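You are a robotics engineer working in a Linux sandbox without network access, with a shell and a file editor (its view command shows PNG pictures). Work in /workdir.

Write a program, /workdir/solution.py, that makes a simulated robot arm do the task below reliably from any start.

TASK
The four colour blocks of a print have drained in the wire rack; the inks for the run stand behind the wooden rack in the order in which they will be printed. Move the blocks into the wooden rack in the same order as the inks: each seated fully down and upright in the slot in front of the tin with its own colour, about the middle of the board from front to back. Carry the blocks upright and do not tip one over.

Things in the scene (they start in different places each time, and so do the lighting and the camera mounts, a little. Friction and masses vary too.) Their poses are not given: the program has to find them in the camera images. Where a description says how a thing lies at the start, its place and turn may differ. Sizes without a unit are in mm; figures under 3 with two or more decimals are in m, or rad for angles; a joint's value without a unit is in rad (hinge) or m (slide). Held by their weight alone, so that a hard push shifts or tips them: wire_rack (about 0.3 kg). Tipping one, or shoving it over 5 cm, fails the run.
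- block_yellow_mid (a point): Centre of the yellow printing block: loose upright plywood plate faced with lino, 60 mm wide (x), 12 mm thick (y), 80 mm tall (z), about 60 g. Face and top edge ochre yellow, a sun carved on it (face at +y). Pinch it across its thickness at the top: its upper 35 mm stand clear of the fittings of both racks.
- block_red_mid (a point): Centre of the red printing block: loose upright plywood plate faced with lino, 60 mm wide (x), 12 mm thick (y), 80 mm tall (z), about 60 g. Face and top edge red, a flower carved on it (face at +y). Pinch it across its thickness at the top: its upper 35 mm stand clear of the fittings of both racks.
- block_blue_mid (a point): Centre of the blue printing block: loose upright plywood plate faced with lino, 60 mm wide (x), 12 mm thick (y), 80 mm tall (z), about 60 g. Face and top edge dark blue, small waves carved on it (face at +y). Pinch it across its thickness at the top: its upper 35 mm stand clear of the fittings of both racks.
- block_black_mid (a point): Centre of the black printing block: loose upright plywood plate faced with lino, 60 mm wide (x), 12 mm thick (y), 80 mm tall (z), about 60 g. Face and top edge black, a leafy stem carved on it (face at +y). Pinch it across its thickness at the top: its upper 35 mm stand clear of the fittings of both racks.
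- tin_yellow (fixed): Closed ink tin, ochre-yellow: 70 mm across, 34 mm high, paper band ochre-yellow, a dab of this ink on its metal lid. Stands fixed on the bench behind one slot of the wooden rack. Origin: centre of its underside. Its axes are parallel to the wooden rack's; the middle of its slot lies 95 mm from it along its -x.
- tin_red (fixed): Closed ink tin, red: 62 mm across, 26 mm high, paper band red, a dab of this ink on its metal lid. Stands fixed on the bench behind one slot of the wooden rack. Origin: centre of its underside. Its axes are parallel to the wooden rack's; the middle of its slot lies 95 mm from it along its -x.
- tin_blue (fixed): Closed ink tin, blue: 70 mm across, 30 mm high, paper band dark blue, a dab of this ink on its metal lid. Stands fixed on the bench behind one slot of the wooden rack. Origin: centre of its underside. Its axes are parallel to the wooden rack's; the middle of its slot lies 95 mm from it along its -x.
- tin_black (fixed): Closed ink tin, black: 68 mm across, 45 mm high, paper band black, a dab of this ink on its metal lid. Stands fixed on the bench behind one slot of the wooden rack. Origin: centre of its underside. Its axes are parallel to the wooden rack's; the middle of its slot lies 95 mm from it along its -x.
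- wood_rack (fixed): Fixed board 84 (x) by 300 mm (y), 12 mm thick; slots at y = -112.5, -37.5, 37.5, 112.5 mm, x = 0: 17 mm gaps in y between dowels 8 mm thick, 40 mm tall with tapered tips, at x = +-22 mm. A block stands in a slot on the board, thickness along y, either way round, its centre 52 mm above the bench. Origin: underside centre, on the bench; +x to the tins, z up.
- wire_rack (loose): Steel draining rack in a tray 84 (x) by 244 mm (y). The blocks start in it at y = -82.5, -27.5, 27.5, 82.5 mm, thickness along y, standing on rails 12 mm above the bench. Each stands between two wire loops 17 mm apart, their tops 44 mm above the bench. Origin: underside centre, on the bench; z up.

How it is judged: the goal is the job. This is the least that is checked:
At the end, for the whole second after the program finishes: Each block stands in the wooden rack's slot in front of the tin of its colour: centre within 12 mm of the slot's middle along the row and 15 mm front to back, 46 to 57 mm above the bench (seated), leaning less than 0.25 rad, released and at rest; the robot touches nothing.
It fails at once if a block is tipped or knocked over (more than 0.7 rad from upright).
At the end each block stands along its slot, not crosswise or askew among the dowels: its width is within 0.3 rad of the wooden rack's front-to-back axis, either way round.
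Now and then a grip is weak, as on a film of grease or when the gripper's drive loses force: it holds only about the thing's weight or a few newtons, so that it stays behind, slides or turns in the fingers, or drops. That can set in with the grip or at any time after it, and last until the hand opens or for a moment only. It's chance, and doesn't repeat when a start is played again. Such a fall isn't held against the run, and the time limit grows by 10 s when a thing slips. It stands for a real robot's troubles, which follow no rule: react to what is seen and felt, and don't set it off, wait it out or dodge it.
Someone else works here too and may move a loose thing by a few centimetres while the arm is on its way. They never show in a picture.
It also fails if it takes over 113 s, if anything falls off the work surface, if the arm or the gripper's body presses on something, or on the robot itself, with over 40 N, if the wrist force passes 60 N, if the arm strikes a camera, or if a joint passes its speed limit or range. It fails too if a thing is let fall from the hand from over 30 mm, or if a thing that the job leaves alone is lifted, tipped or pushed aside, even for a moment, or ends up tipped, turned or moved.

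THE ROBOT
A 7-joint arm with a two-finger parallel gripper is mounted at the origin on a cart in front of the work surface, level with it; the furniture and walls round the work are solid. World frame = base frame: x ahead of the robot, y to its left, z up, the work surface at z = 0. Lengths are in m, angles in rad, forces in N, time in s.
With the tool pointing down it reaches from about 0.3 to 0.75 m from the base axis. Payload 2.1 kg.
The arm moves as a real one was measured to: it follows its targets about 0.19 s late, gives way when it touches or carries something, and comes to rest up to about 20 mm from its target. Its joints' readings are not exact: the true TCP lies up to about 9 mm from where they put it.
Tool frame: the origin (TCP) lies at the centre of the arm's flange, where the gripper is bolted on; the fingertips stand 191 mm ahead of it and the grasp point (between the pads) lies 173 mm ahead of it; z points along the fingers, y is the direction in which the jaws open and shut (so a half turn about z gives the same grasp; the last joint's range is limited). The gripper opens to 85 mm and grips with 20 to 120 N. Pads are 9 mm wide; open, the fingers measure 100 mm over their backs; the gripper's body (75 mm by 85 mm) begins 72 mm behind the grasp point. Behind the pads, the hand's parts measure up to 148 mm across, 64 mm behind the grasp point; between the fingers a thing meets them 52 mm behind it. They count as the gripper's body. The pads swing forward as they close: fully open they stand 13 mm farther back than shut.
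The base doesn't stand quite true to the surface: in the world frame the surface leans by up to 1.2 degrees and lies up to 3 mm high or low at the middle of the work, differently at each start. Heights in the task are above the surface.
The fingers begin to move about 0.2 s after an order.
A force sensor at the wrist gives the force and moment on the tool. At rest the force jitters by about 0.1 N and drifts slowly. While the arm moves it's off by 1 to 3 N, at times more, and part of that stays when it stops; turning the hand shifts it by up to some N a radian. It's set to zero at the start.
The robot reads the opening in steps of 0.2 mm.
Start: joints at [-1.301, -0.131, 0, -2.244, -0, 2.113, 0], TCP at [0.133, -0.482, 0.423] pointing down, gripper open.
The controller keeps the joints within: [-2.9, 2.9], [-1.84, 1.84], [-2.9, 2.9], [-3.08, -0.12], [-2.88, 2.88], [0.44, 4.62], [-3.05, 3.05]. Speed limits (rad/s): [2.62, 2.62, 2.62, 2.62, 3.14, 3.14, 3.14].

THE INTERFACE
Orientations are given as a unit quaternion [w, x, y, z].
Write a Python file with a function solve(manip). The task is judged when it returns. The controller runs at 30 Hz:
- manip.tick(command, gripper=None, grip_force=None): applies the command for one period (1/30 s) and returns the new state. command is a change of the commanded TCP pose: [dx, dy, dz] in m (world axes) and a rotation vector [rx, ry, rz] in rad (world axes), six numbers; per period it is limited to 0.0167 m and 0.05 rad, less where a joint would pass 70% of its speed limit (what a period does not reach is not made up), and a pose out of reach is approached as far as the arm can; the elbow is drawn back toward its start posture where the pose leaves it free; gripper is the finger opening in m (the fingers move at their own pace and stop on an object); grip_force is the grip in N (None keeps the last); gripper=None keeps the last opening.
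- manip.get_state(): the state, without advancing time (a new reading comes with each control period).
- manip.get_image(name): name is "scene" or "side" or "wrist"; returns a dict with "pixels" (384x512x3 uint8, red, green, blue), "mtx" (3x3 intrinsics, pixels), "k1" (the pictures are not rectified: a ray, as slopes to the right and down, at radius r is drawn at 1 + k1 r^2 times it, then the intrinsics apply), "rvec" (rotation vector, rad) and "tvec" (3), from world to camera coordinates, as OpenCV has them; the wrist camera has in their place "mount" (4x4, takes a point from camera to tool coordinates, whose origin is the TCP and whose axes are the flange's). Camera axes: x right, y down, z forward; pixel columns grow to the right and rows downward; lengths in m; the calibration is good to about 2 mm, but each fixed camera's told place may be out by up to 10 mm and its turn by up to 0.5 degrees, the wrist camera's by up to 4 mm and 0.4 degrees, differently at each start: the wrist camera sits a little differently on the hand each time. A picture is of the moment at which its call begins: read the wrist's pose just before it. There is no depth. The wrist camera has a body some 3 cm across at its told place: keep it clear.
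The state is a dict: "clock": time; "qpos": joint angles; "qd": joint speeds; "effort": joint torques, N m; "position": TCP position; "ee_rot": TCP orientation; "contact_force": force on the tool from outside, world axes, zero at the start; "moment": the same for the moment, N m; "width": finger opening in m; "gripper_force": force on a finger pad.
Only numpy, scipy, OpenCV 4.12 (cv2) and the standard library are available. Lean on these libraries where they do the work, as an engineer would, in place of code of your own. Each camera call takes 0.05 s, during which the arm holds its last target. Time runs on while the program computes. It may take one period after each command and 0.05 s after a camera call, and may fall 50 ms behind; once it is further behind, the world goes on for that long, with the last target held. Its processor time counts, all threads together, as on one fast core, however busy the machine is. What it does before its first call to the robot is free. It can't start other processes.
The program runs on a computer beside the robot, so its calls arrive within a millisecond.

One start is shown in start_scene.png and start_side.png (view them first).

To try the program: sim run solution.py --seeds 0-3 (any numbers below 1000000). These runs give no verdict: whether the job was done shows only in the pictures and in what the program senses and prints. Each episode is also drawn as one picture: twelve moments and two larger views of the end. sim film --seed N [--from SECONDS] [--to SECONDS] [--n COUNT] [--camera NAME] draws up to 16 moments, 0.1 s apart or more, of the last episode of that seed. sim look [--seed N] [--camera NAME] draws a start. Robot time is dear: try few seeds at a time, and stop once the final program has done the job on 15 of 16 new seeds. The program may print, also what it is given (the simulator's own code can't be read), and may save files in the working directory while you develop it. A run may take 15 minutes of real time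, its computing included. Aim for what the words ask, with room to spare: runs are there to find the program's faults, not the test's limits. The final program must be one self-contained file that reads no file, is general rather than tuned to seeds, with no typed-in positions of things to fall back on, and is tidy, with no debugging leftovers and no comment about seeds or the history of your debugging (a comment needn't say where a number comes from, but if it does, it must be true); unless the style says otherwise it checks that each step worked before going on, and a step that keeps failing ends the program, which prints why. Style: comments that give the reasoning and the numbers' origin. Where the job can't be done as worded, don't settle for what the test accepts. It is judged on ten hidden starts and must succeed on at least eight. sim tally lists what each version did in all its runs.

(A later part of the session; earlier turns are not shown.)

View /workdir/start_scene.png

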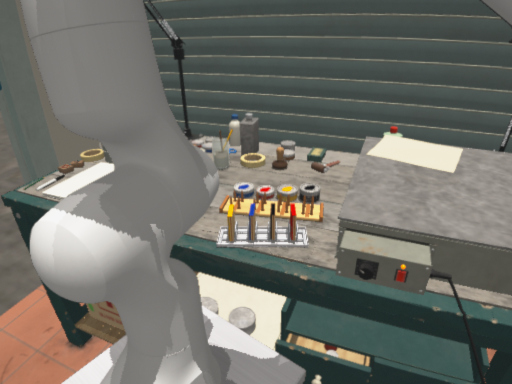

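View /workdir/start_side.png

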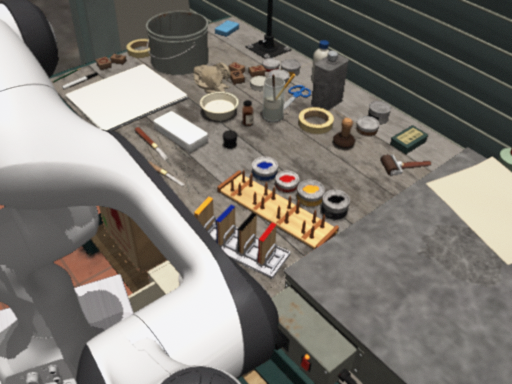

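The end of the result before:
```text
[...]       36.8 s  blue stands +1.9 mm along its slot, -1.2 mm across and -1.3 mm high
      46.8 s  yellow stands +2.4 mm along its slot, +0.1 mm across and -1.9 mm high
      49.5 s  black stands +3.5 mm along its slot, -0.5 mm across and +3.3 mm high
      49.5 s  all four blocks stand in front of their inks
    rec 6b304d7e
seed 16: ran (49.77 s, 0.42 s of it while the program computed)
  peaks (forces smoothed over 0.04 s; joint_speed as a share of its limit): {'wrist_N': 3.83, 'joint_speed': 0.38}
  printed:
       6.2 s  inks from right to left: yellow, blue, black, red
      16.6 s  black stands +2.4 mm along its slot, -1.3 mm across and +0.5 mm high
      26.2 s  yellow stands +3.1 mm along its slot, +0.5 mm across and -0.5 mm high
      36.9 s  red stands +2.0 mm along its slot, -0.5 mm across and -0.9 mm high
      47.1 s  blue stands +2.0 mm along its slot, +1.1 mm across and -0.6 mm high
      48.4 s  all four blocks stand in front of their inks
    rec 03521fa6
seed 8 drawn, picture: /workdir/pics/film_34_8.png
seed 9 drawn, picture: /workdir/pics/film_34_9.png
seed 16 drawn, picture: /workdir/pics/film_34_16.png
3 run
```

```bash
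cd /workdir; rm -f rec/3e6f8623.pkl; wc -l solution.py; awk 'length>120' solution.py; sed -n 195,470p solution.py
```

```bash
cd /workdir; sed -n '470,$p' solution.py
```

View /workdir/pics/film_31_25.png

```text
840 solution.py
        self.command, self.target = displaced(self.command, delta), target
        self.state = self.manip.tick(delta, gripper=self.opening, grip_force=GRIP)

    def move(self, goal, speed=0.25, limit=BUMP):
        """Move the empty hand; stop if it meets something."""
        unloaded = self.force
        for target in path(self.target, goal, speed):
            self.step(target)
            if np.linalg.norm(self.force - unloaded) > limit:
                self.step(self.pose, correct=False)
                raise Setback("the hand met something on its way")

    def settle(self, tolerance, patience=1.0):
        """Wait until the hand is at its target; across the jaws (y) counts double."""
        for _ in range(round(patience / DT)):
            error = offset(self.target @ self.TIP, self.pose @ self.TIP) * (0.5, 1, 0.5)
            if np.linalg.norm(error) < tolerance and np.abs(self.state["qd"]).max() < 0.05:
                return
            self.step(self.target)


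# ------------------------------------------------------------------------------------ vision

def sample(image, pixels, outside=np.nan):
    return cv2.remap(image, pixels.astype(np.float32), None, cv2.INTER_LINEAR, borderValue=outside)


LINEAR = ((np.arange(256) / 255) ** 2.2).astype(np.float32)  # Pixel value to light.


def without_glare(rgb):
    """The picture less the veil that the white tray and the lit board spread over their surroundings.

    On the black gripper that veil measures as a blur, about 32 pixels wide, of the highlights.
    Its strength differs from start to start, but it can't exceed the darkest pixels under it.
    """
    light = LINEAR[rgb]
    small = cv2.resize(light, None, fx=0.25, fy=0.25, interpolation=cv2.INTER_AREA)
    veil = cv2.GaussianBlur(np.maximum(small - 0.6, 0), (0, 0), 8)
    veiled = veil > 0.01
    strength = min(np.percentile(small[veiled] / veil[veiled], 0.5), 1.2) if veiled.any() else 0.0
    veil = cv2.resize(veil * np.float32(0.85 * strength), light.shape[1::-1])
    return 255 * np.maximum(light - veil, 0.1 * light) ** np.float32(1 / 2.2)


class View:
    """A wrist picture, with the hand's pose and opening when it was taken.

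    Colours are told by ratios of channels (differences of logs), which the arm's hard shadow
    hardly changes. The thresholds lie between values measured in wrist pictures.
    """

    def __init__(self, image, tool, mount, opening):
        self.rgb = np.asarray(image["pixels"])
        self.mtx, self.k1 = np.asarray(image["mtx"]), image["k1"]
        self.tool, self.opening = tool, opening
        self.camera = tool @ mount
        self.from_world = inv(self.camera)
        log = np.log(without_glare(self.rgb) + 10)  # The 10 quiets the noise in dark pixels.
        # Most of the picture is grey bench: take the light's tint from it.
        some = log[::8, ::8].reshape(-1, 3)
        grey = some[(some.min(1) > np.log(50)) & (some.max(1) < np.log(240)) & (np.ptp(some, axis=1) < 0.35)]
        if len(grey):
            log -= np.median(grey - grey[:, 1:2], axis=0)
        self.r, self.g, self.b = cv2.split(log)

    def project(self, points):
        p = apply(self.from_world, points)
        slope = p[..., :2] / np.maximum(p[..., 2:], 1e-3)
        # Capped just outside the picture, so that far-off points don't fold back into it.
        r2 = np.minimum((slope ** 2).sum(-1, keepdims=True), 2.0)
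        return slope * (1 + self.k1 * r2) * self.mtx.diagonal()[:2] + self.mtx[:2, 2]

    def likeness(self, colour):
        """0 to 1 per pixel, for finding things."""
        r, g, b = self.r, self.g, self.b
        if colour == "wood":
            return ramp(r - b, 0.1, 0.22) * ramp(r - g, 0.8, 0.65)
        if colour == "red":
            return ramp(r - g - np.maximum(g - b, 0) / 2, 0.25, 0.8)
        if colour == "yellow":
            return ramp(g - b, 0.2, 0.6) * ramp(r - g, 0.55, 0.4)
        if colour == "blue":
            return ramp(b - r, 0.1, 0.6) * ramp(b - g, 0.1, 0.3)
        # Black in bright haze is as light as the bench in shade, so judge it against what lies
        # round it (a top is up to 22 pixels across), and rule out dark red, green and blue.
        r, g, b = cv2.split(np.log(cv2.blur(self.rgb, (3, 3)) + np.float32(20)))
        plain = ramp(r - g, 0.7, 0.45) * ramp(np.maximum(g, b) - r, 0.25, 0.12)
        return ramp(self.darkness(31), 0.2, 1.3) * ramp(self.g, np.log(150), np.log(85)) * plain

    def darkness(self, size):
        """How much darker than its surroundings a thing under size pixels across is."""
        return cv2.morphologyEx(self.g, cv2.MORPH_BLACKHAT, np.ones((size, size), np.uint8))

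    def clear_of_hand(self):
        """1 above the fingertips and between the jaws, else 0: the hand is as black as a block."""
        y = self.opening / 2 - 0.002
        jaws = [(-PAD_WIDTH / 2, side * y, z) for side, z in ((-1, FINGERTIP), (1, FINGERTIP), (1, 0.12), (-1, 0.12))]
        jaws = self.project(apply(self.tool, jaws)).round().astype(np.int32)
        clear = np.zeros(self.g.shape, np.float32)
        clear[:jaws[0, 1]] = 1
        return cv2.fillConvexPoly(clear, jaws, 1)

    def contrast(self, colour):
        """Unclipped and higher inside the thing than outside, for measuring its edges."""
        if colour == "black":
            return -self.g
        if colour == "wood":  # Dowels are browner than the board; in haze they are only darker.
            return self.r - self.b + 0.2 * self.darkness(15)
        more, less = {"red": (self.r, self.g), "yellow": (self.g, self.b), "blue": (self.b, self.r)}[colour]
        return more - less

    def plan(self, image, plane, half, cell):
        """The image as seen straight from above on a plane, and each cell's place in the plane."""
        nx, ny = (round(h / cell) for h in half)
        grid = np.mgrid[-nx:nx + 1, -ny:ny + 1, 0:1][..., 0].transpose(1, 2, 0) * cell
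        return sample(image, self.project(apply(plane, grid)), 0), grid


def bar_kernel(size, margin, angle, cell):
    """Filter giving the mean inside a rectangle less the mean in a rim round it."""
    n = int((np.hypot(*size) / 2 + margin) / cell) + 1
    x, y = np.mgrid[-n:n + 1, -n:n + 1] * cell
    c, s = np.cos(angle), np.sin(angle)
    beyond = np.maximum(np.abs(c * x + s * y) - size[0] / 2, np.abs(c * y - s * x) - size[1] / 2)
    inside = ramp(beyond, cell / 2, -cell / 2)
    rim = ramp(beyond - margin, cell / 2, -cell / 2) - inside
    return (inside / inside.sum() - rim / rim.sum()).astype(np.float32)


def find_bar(view, colour, plane, half, size, margin, angles, cell, pull=0.0):
    """The best rectangle of a colour within +-half of a plane's origin, and its score (at most 1).

    In choosing, each metre from the origin costs a candidate `pull` of its score.
    """
    padded = np.add(half, np.hypot(*size) / 2 + margin)
    plan, grid = view.plan(view.likeness(colour) * view.clear_of_hand(), plane, padded, cell)
    scores = np.array([cv2.filter2D(plan, -1, bar_kernel(size, margin, a, cell)) for a in angles])
    scores[:, (np.abs(grid[..., :2]) > half).any(-1)] = -1
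    k, i, j = np.unravel_index((scores - pull * np.linalg.norm(grid, axis=-1)).argmax(), scores.shape)
    return plane @ frame(grid[i, j], (0, 0, angles[k])), scores[k, i, j]


def edge(start, end, outward, count):
    """Samples of a model's edge; each row holds a point, the edge's direction and the way out."""
    along = np.subtract(end, start) / np.linalg.norm(np.subtract(end, start))
    return np.hstack([np.linspace(start, end, count), np.tile(np.r_[along, outward], (count, 1))])


def fit_edges(view, image, pose, edges, sigma, reaches):
    """Refine a pose until the model's edges lie on the image's; also say which ones were found.

    sigma is the doubt in the given pose (x, y, z and turns, in its own axes), and reaches the
    search distance in pixels for each round. Blur makes things look fatter in colour ratios than
    they are, so a common outward spread of all edges is fitted as a seventh unknown.
    """
    points, along, outward = np.hsplit(edges, 3)
    prior = np.diag(1 / np.square(np.r_[sigma, 0.5]))
    x = np.zeros(7)

    def drawn(x, p=points):
        return view.project(apply(pose @ frame(x[:3], x[3:6]), p))

    for reach in reaches:
        pixels = drawn(x)
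        tangent = drawn(x, points + 1e-3 * along) - pixels
        normal = tangent[:, ::-1] * (1, -1) / (np.linalg.norm(tangent, axis=1, keepdims=True) + 1e-9)
        normal *= np.sign(((drawn(x, points + 1e-3 * outward) - pixels) * normal).sum(1, keepdims=True))
        # Along each normal, find the steepest fall over 2 pixels, to a fraction of a pixel.
        steps = np.arange(-reach - 1, reach + 1.01, 0.25)
        profile = sample(image, pixels[:, None] + steps[:, None] * normal[:, None])
        fall, steps = np.nan_to_num(profile[:, :-8] - profile[:, 8:]), steps[4:-4]
        best = (fall * np.exp(-0.5 * (steps / reach) ** 2)).argmax(1)
        peak = fall[np.arange(len(best)), best]
        weight = np.maximum(fall - peak[:, None] / 2, 0) * (np.abs(steps - steps[best, None]) <= 1) + 1e-9
        found = (weight * steps).sum(1) / weight.sum(1) - x[6]
        seen = peak > 0.07  # Above the wood's grain and the pixel noise.
        # Reweighted least squares, so that edges of other things lose their say.
        J = np.column_stack([((drawn(x + 1e-4 * e) - pixels) * normal).sum(1) / 1e-4 for e in np.eye(7)[:6]]
                            + [np.ones(len(points))])
        dx = np.zeros(7)
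        for _ in range(6):
            w = seen / (1 + ((found - J @ dx) / (0.5 * reach)) ** 2) ** 2
            dx = np.linalg.solve(J.T @ (w[:, None] * J) + prior, J.T @ (w * found) - prior @ x)
        x = x + dx
    return pose @ frame(x[:3], x[3:6]), seen & (np.abs(found - J @ dx) < 1)


def slot_edges(eye, slot):
    """A slot's four dowels as seen from eye, and the dark strip, a block wide, on its floor."""
    edges = []
    for side in (-1, 1):
        y = slot + side * THICK / 2
        # The strip's near end shows even beside a block, so it is sampled more closely.
        edges.append(edge((-0.036, y, BOARD_TOP), (-0.028, y, BOARD_TOP), (0, side, 0), 5))
        edges.append(edge((-0.022, y, BOARD_TOP), (0.034, y, BOARD_TOP), (0, side, 0), 8))
        for x in (-DOWEL_X, DOWEL_X):
            foot = np.array([x, slot + side * DOWEL_Y, BOARD_TOP])
            across = np.cross(eye - foot, (0, 0, 1))
            for out in np.outer((-1, 1), across / np.linalg.norm(across)):
                line = foot + DOWEL_R * out
                edges.append(edge(line + (0, 0, 0.008), line + (0, 0, 0.028), out, 4))  # Below the taper.
    return np.vstack(edges)


BLOCK_CORNERS = np.array([(x * WIDTH, y * THICK, z * TALL)
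                          for x in (-0.5, 0.5) for y in (-0.5, 0.5) for z in (-1, 0)])


def fit_rack(view, guess, search, lean, blocks=(), focus=None):
    """The wooden rack's pose and the number of edge samples that bear it out.

    search is the doubt along the row and lean the doubt in the row's slope; blocks hide part of
    it. The slot at y = focus counts threefold, so that lens errors elsewhere don't pull it aside.
    The board is too narrow to show its slope from front to back, which is left as guessed.
    """
    eye = offset(guess, view.camera)
    edges = [slot_edges(eye, slot) for slot in SLOTS for _ in range(3 if slot == focus else 1)]
    for side in (-1, 1):
        x = side * BOARD_X / 2
        z = 0 if side * eye[0] > BOARD_X / 2 else BOARD_TOP  # A side that faces the camera shows.
        edges.append(edge((x, -0.13, z), (x, 0.13, z), (side, 0, 0), 30))
    edges = np.vstack(edges)

    hidden = 1 - view.clear_of_hand()
    for top in blocks:
        corners = view.project(apply(top, BLOCK_CORNERS)).round().astype(np.int32)
        cv2.fillConvexPoly(hidden, cv2.convexHull(corners), 1)
    image = view.contrast("wood")
    image[cv2.dilate(hidden, np.ones((3, 3))) > 0] = np.nan

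    # A dowel lies 12.5 mm from a strip and can pass for it, so start every 6 mm and keep the best.
    sigma = (0.01, 0.01, 0.005, lean, 1e-4, 0.02)
    fits = [fit_edges(view, image, guess @ shift(y=y), edges, sigma, (6, 3, 2))
            for y in np.arange(-search, search + 0.001, 0.006)]
    rack, found = max(fits, key=lambda fit: fit[1].sum())
    return rack, found.sum()


def find_board(view, area, half, turn):
    """The wooden rack's rough pose, from the outline of its board."""
    board, score = find_bar(view, "wood", area @ shift(z=BOARD_TOP), half, (BOARD_X, BOARD_Y), 0.015,
                            np.arange(-turn, turn + 0.01, 0.05), 0.005)
    if score < 0.25:  # In full view it scores about 0.8, and less where the hand hides it.
        raise Failure("the wooden rack can't be found")
    return board @ shift(z=-BOARD_TOP)


TOP_EDGES = np.vstack(
    [edge((-0.027, s * THICK / 2, 0), (0.027, s * THICK / 2, 0), (0, s, 0), 14) for s in (-1, 1)]
    + [edge((s * WIDTH / 2, -0.003, 0), (s * WIDTH / 2, 0.003, 0), (s, 0, 0), 6) for s in (-1, 1)])


def end_fall(view, image, top, side, moves):
    """How far the image falls across the top's near (side -1) or far end, for each of some moves."""
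    # The lino's coloured edge runs down one side of the plywood, so keep to the middle.
    end = np.array([(side * WIDTH / 2, y, 0) for y in (-0.002, -0.001, 0, 0.001, 0.002)]) + moves[:, None]
    inside, outside = (sample(image, view.project(apply(top, end + (side * x, 0, 0)))).mean(1) for x in (-0.001, 0.001))
    return np.nan_to_num(inside - outside)


def find_top(view, colour, guess, half, turn):
    """The coloured top edge of a standing block near a guess, or None if there is none."""
    angles = np.arange(-turn, turn + 0.01, 0.1)
    top, score = find_bar(view, colour, guess, half, (WIDTH, THICK), 0.005, angles, 0.0015, pull=2.0)
    # The block's plywood side or a tin behind it can prolong the bar, so place it by its two ends.
    image, along = view.contrast(colour), np.arange(-0.03, 0.0301, 0.0005)
    moves = np.outer(along, (1, 0, 0))
    near, far = (np.clip(end_fall(view, image, top, side, moves), 0, None) for side in (-1, 1))
    far = cv2.dilate(far, np.ones(9)).ravel()  # A few mm of error in the height change the length.
    top = top @ shift(x=along[np.argmax(np.sqrt(near) + np.sqrt(far))])
    top, found = fit_edges(view, image, top, TOP_EDGES,
                           (0.005, 0.005, 0.004, 1e-4, 1e-4, 0.1), (4, 2, 2))
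    # A top in plain view scores 0.5 to 0.8; its far side's edge may merge with the coloured face.
    return top if score > 0.25 and found.mean() > 0.35 else None
```

```text


def find_slide(view, colour, top):
    """How far a held block has slid out of the fingers from pose top (negative: pushed in).

    It is read from the near end of the top, which is seen against the block's own plywood side
    whatever lies behind, and moves about 0.6 pixels per mm. If that end can't be seen: 0.
    """
    slides = np.arange(-0.015, 0.0251, 0.00025)
    fall = end_fall(view, view.contrast(colour), top, -1, np.outer(slides, (0, 0, -1)))
    fall *= np.exp(-0.5 * (slides / 0.015) ** 2)  # Small slides are the likelier.
    near_peak = np.abs(slides - slides[fall.argmax()]) < 0.003
    if fall.max() < 0.1:
        return 0.0
    return np.average(slides, weights=np.maximum(fall - fall.max() / 2, 0) * near_peak)


def read_tins(view, rack):
    """Each colour's slot (its y), from the dabs of ink in the middle of the lids."""
    scores = np.zeros((4, 4))
    for i, colour in enumerate(COLOURS):
        likeness = view.likeness(colour)
        for j, slot in enumerate(SLOTS):
            lid = rack @ shift(TIN_X, slot, TIN_TALL[colour])
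            scores[i, j] = view.plan(likeness, lid, (0.008, 0.008), 0.002)[0].mean()
    rows, slots = linear_sum_assignment(scores, maximize=True)
    if scores[rows, slots].min() < 0.35:  # Four dabs also show that the rack isn't taken a slot off.
        raise Failure("the colours of the tins can't be read")
    return {colour: SLOTS[j] for colour, j in zip(COLOURS, slots)}


def find_row(view, area, half):
    """The four blocks' tops, sought as one row so that a stray patch of colour can't mislead."""
    cell = 0.0025
    plans, grids = zip(*(view.plan(view.likeness(colour), area, half, cell) for colour in COLOURS))
    candidates = []
    for angle in np.arange(-0.96, 0.97, 0.08):
        kernel = bar_kernel((WIDTH, THICK), 0.005, angle, cell)
        # Dilating by a cell allows for the blocks' play in their loops.
        bars = [cv2.dilate(cv2.filter2D(plan, -1, kernel), np.ones((3, 3))) for plan in plans]
        steps = np.round(np.outer(WIRE_SLOTS, (np.sin(angle), -np.cos(angle))) / cell).astype(int)
        scores = np.array([[np.roll(bar, step, (0, 1)) for step in steps] for bar in bars])
        total = scores.max(1).sum(0)
        i, j = np.unravel_index(total.argmax(), total.shape)
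        candidates.append((total[i, j], area @ frame(grids[0][i, j], (0, 0, angle)), scores[:, :, i, j].copy()))
    _, row, scores = max(candidates, key=lambda candidate: candidate[0])
    rows, places = linear_sum_assignment(scores, maximize=True)
    if np.sort(scores[rows, places])[1] < 0.25:
        raise Failure("the row of blocks can't be found")
    return {COLOURS[i]: row @ shift(y=WIRE_SLOTS[j]) for i, j in sorted(zip(rows, places), key=lambda p: p[1])}


def find_seam(view):
    """Tool y at which the shut fingers' dark seam appears: the camera mount's sideways error."""
    ys = np.arange(-0.009, 0.009, 0.0001)
    points = [[(-PAD_WIDTH / 2, y, z) for y in ys] for z in np.linspace(0.165, 0.180, 8)]
    profile = sample(view.rgb[..., 1].astype(np.float32), view.project(apply(view.tool, points))).mean(0)
    dip = np.minimum(profile[:-60], profile[60:]) - profile[30:-30]  # Grey finger 3 mm to each side.
    if dip.max() < 10:
        raise Failure("the fingers can't be seen in the wrist picture")
    return np.average(ys[30:-30], weights=np.maximum(dip - dip.max() / 2, 0))


# --------------------------------------------------------------------------------------- job

def hand_over(top, gap):
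    """The TCP pose that puts the fingertips a gap above a block's top, jaws across it."""
    return top @ shift(z=FINGERTIP + gap) @ DOWN


def stands_on(seat, top):
    """Whether a block is on its seat: half of what the task allows along, across and in turn.

    The height is known to a few mm only, enough to tell the board from the dowels' tips.
    """
    return (np.abs(offset(seat, top)) < (0.0075, 0.006, 0.01)).all() and abs(difference(seat, top)[5]) < 0.15


class Job:
    def __init__(self, manip):
        self.manip = manip
        self.arm = Arm(manip)
        self.mount_fix = np.eye(4)
        self.surveyed = None  # The wooden rack as seen whole, from above.
        self.rack = None  # The same, as last seen from close by.
        self.slots = {}  # Colour: y of its slot.
        self.tops = {}  # Colour: where its block was last known to be.
        self.lost = False  # Whether the block being worked on has to be sought from above.
        self.colour = None  # The block in the hand,
        self.grasped = None  # its pose in the tool frame when it was grasped,
        self.slide = 0.0  # and how far it has slid out since.
        self.periods_unseen = 0

    def say(self, text):
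        print(f"{self.arm.state['clock']:6.1f} s  {text}")

    def look(self):
        self.arm.state = self.manip.get_state()
        image = self.manip.get_image("wrist")
        return View(image, self.arm.pose, self.mount_fix @ image["mount"], self.arm.state["width"])

    def seat(self, colour):
        """The pose of a block that stands in its slot."""
        return self.rack @ shift(0, self.slots[colour], STANDING_TOP)

    # Finding things

    def survey(self):
        """Find the rack, the inks' order and the blocks, and correct the camera's mount."""
        arm, start = self.arm, self.arm.pose
        # Swing round the base to straight ahead. From 0.5 m up the camera takes in the whole
        # of the bench that is in reach, and the fingers stay 0.3 m above it.
        arm.opening = 0.0
        bearing = np.arctan2(start[1, 3], start[0, 3])
        for u in ease(2.8):
            arm.step(frame((0, 0, (0.5 - start[2, 3]) * u), (0, 0, -bearing * u)) @ start)
        arm.settle(0.005)
        view = self.look()
        self.mount_fix = shift(y=-find_seam(view))
        # The arm reaches 0.3 to 0.75 m; the tins stand behind the rack, so its +x points away.
        self.rack = find_board(view, shift(x=0.55), (0.25, 0.45), turn=1.2)

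        # The hand may have hidden an end of the board, so find it afresh from right above.
        view = self.overview()
        rough = find_board(view, self.rack, (0.05, 0.15), turn=0.3)
        self.rack, found = fit_rack(view, rough, search=0.036, lean=0.02)
        if found < 160:  # Of 292; about 250 are found as a rule.
            raise Failure("the wooden rack's dowels can't be made out")
        self.surveyed = self.rack
        self.slots = read_tins(view, self.rack)
        self.tops = find_row(view, self.rack @ shift(-0.17, 0, STANDING_TOP), (0.17, 0.32))
        self.say("inks from right to left: " + ", ".join(sorted(COLOURS, key=self.slots.get)))

    def overview(self):
        """A picture from where both racks and the tins are in view."""
        self.arm.opening = 0.055  # Puts the fingertips between the tins in the picture, not on them.
        self.arm.move(self.rack @ shift(z=0.48) @ DOWN)
        self.arm.settle(0.008)
        return self.look()

    def search(self, colour):
        """Look from above for a block that isn't where it was last known to be."""
        top, score = find_bar(self.overview(), colour, self.tops[colour], (0.15, 0.15), (WIDTH, THICK),
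                              0.005, np.arange(-1.5, 1.51, 0.1), 0.002, pull=2.0)
        if score < 0.3:
            raise Failure(f"the {colour} block stands nowhere in view; it may have fallen over")
        return top

    def approach(self, colour):
        """Hover right over a block. It may be moved meanwhile, so go on until it is seen there."""
        for _ in range(TRIES):
            expected = self.search(colour) if self.lost else self.tops[colour]
            self.arm.opening = OPENING
            self.arm.move(hand_over(expected, HOVER))
            self.arm.settle(0.003)
            view = self.look()
            top = find_top(view, colour, expected, (0.06, 0.07), 0.4)
            self.lost = top is None
            if not self.lost:
                self.tops[colour] = top
                distance = np.linalg.norm(offset(expected, top)[:2])
                if distance < 0.004:
                    return view
                if distance > 0.02:  # More than the arm's error explains.
                    self.say(f"{colour} is {distance * 1e3:.0f} mm from where it was seen before")
        raise Failure(f"the {colour} block can't be pinned down from close by")

    def refit_rack(self, view, colour):
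        """Measure a colour's slot anew from where the hand is; False if too little of it shows."""
        guess = self.surveyed.copy()  # Its tilt is best known from the view of the whole.
        guess[:3, 3] = self.rack[:3, 3]
        blocks = [top for other, top in self.tops.items() if other != self.colour]
        if self.colour:
            blocks.append(self.arm.pose @ self.held)
        rack, found = fit_rack(view, guess, search=0.006, lean=0.003, blocks=blocks, focus=self.slots[colour])
        seen = found >= 95  # The board's long edges give up to 60, and say nothing about the slot.
        if seen:
            self.rack = rack
        return seen

    def in_place(self, colour, view):
        """Whether the block under the hand stands well in its slot."""
        top = self.tops[colour]
        if np.linalg.norm(offset(self.seat(colour), top)) > 0.04:
            return False
        self.refit_rack(view, colour)
        x, y, z = offset(self.seat(colour), top) * 1e3
        self.say(f"{colour} stands {x:+.1f} mm along its slot, {y:+.1f} mm across and {z:+.1f} mm high")
        return stands_on(self.seat(colour), top)

    # Holding a block

    @property
    def held(self):
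        """The held block's pose in the tool frame."""
        return self.grasped @ shift(z=-self.slide)

    @property
    def weak(self):
        return self.arm.state["gripper_force"] < GRIP / 2 or self.slide > NOTICED_SLIDE

    def grasp(self, colour):
        arm, top = self.arm, self.tops[colour]
        arm.move(hand_over(top, -BITE), speed=0.08, limit=2 * TOUCH)
        arm.settle(0.001)
        seen = find_top(self.look(), colour, top, (0.015, 0.012), 0.1)
        if seen is None or np.linalg.norm(offset(top, seen)[:2]) > 0.006:
            raise Setback("the block is no longer between the fingers")
        if abs(offset(arm.pose, seen)[1]) > 0.0015:  # Shutting off centre would shove the wire rack.
            arm.move(hand_over(top @ shift(y=offset(top, seen)[1]), -BITE), limit=2 * TOUCH)
            arm.settle(0.001)
        self.tops[colour] = seen

        arm.opening = 0.0
        for _ in range(round(1.0 / DT)):  # The fingers need about 0.45 s.
            before = arm.state["width"]
            arm.step(arm.target, correct=False)
            if before < OPENING - 0.005 and before - arm.state["width"] < 0.0005:  # Moved, then stopped.
                break
        if abs(arm.state["width"] - THICK) > 0.005:  # The pads give by about 2.5 mm.
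            raise Setback(f"the fingers shut to {arm.state['width'] * 1e3:.0f} mm, not on the block")
        # The pads centre and square the block; its depth and its place along them stay as seen.
        x, _, z = offset(arm.pose, seen)
        self.colour, self.grasped, self.slide = colour, shift(x, 0, z) @ DOWN, 0.0
        self.grasped = self.grasped @ shift(z=-find_slide(self.look(), colour, arm.pose @ self.grasped))
        self.periods_unseen = 0

    def watch(self):
        """Take a picture and note whether the block has slid in the fingers."""
        view = self.look()
        change = find_slide(view, self.colour, self.arm.pose @ self.held)
        if abs(change) > NOTICED_SLIDE:
            self.slide += change
            self.say(f"{self.colour} has slid {self.slide * 1e3:+.0f} mm in the fingers")
        self.periods_unseen = 0
        return view

    def guide(self, top):
        """One period of steering the held block to a pose, with an eye on it every 0.3 s."""
        self.arm.step(top @ inv(self.held))
        if self.arm.state["width"] < 0.003:  # Empty fingers read 0; on a block, 8 mm or more.
            fell_from = self.arm.pose @ self.held
            self.tops[self.colour] = fell_from @ shift(z=STANDING_TOP - offset(self.rack, fell_from)[2])
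            self.lost = True
            raise Setback("the block slipped out of the fingers")
        self.periods_unseen += 1
        if self.periods_unseen >= 8:
            self.watch()

    def carry(self, goal, speed, heed_grip=False):
        """Take the held block to a pose. With heed_grip, return False as soon as the grip fails."""
        unloaded = self.arm.force
        for top in path(self.arm.target @ self.held, goal, speed):
            self.guide(top)
            if heed_grip and self.weak:
                return False
            if np.linalg.norm(self.arm.force - unloaded) > BUMP:
                self.arm.step(self.arm.pose, correct=False)
                raise Failure(f"the {self.colour} block caught on something; it is still in the hand")
        return True

    def lower(self, seat):
        """Lower the block straight onto a seat until it meets something; True if that is the seat."""
        unloaded, slide = self.arm.force[2], self.slide
        rise = offset(seat, self.arm.target @ self.held)[2]  # The late arm may still be on its way there.
        while rise > -0.012:  # Far enough for the arm's lag and a few mm of error in the height.
            rise -= np.interp(rise, (0.008, 0.02, 0.06), (0.02, 0.05, 0.08)) * DT
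            self.guide(seat @ shift(z=rise))
            # A weak grip can't pass on TOUCH newtons; the block is pushed into it instead.
            if self.arm.force[2] - unloaded > TOUCH or self.slide < slide - NOTICED_SLIDE:
                break
            slide = max(slide, self.slide)
        self.arm.step(self.arm.pose, correct=False)
        return offset(seat, self.arm.pose @ self.held)[2] < SEATED_RISE

    def lift(self):
        """Draw the block out. If the grip fails here, the nearest safe place is where it stood."""
        origin = self.arm.target @ self.held
        clear = origin @ shift(z=CARRY_RISE + STANDING_TOP - offset(self.rack, origin)[2])
        if self.carry(clear, 0.18, heed_grip=True):
            return
        if self.lower(origin):
            raise Setback("the grip went weak, so the block was set back")
        self.carry(clear, 0.1)

    def line_up(self):
        """Bring the block to rest just above its slot, within 1 mm across and 3 mm along it."""
        for _ in range(2 * TRIES):
            seen = self.refit_rack(self.watch(), self.colour)
            entry = self.seat(self.colour) @ shift(z=ENTRY_RISE)
            x, y, z = offset(entry, self.arm.pose @ self.held @ shift(z=-TALL)) + (0, 0, TALL)
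            if seen and abs(x) < 0.003 and abs(y) < 0.001 and abs(z) < 0.01:
                return
            self.carry(entry, 0.15)
            for _ in range(3):  # With the soft stop, this lets the arm catch up.
                self.guide(entry)
        if not seen or abs(y) > 0.0025:  # Within the slot's own play it may still go ahead.
            raise Failure(f"the {self.colour} block can't be lined up with its slot; it is still in the hand")

    def insert(self):
        self.carry(self.seat(self.colour) @ shift(z=CARRY_RISE), 0.28)
        for _ in range(3):
            self.line_up()
            seat = self.seat(self.colour)
            if self.lower(seat):
                self.tops[self.colour] = seat
                return
            self.say(f"{self.colour} stopped short of the board; lifting it to try again")
            self.carry(seat @ shift(z=ENTRY_RISE + 0.01), 0.1)
        raise Failure(f"the {self.colour} block won't go down into its slot; it is still in the hand")

    def let_go(self):
        """Open where the hand is, then rise straight up until the fingers clear the blocks."""
        arm, self.colour = self.arm, None
        here = arm.pose
        arm.opening = OPENING
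        for _ in range(round(1.5 / DT)):
            arm.step(here, correct=False)
            if arm.state["width"] > OPENING - 0.005:
                break
        else:
            raise Failure("the gripper won't open")
        short = STANDING_TOP + HOVER + FINGERTIP - offset(self.rack, here)[2]
        arm.move(here @ shift(z=-max(short, 0.01)), speed=0.12, limit=2 * BUMP)
        arm.settle(0.004)

    # The whole

    def transfer(self, colour):
        """Work on one block until it is seen standing in its slot."""
        for tries in range(TRIES + 1):
            try:
                if self.in_place(colour, self.approach(colour)):
                    return
                if tries == TRIES:
                    break
                self.grasp(colour)
                self.lift()
                self.insert()
            except Setback as why:
                self.say(f"{colour}: {why}")
            self.let_go()
        raise Failure(f"the {colour} block is not in its slot after {TRIES} tries")

    def disturbed(self):
        """The blocks that a last look from above does not show in their slots."""
        view = self.overview()
        rack, _ = fit_rack(view, self.surveyed, search=0.006, lean=0.003, blocks=self.tops.values())
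        doubtful = []
        for colour, y in self.slots.items():
            seat = rack @ shift(0, y, STANDING_TOP)
            top = find_top(view, colour, seat, (0.01, 0.008), 0.1)
            if top is None or not stands_on(seat, top):
                doubtful.append(colour)
        return doubtful

    def run(self):
        self.survey()
        for colour in list(self.tops):
            self.transfer(colour)
        for colour in self.disturbed():
            self.transfer(colour)
        self.say("all four blocks stand in front of their inks")


def solve(manip):
    job = Job(manip)
    try:
        job.run()
    except (Failure, Setback) as why:
        job.say(f"stopped: {why}")
```

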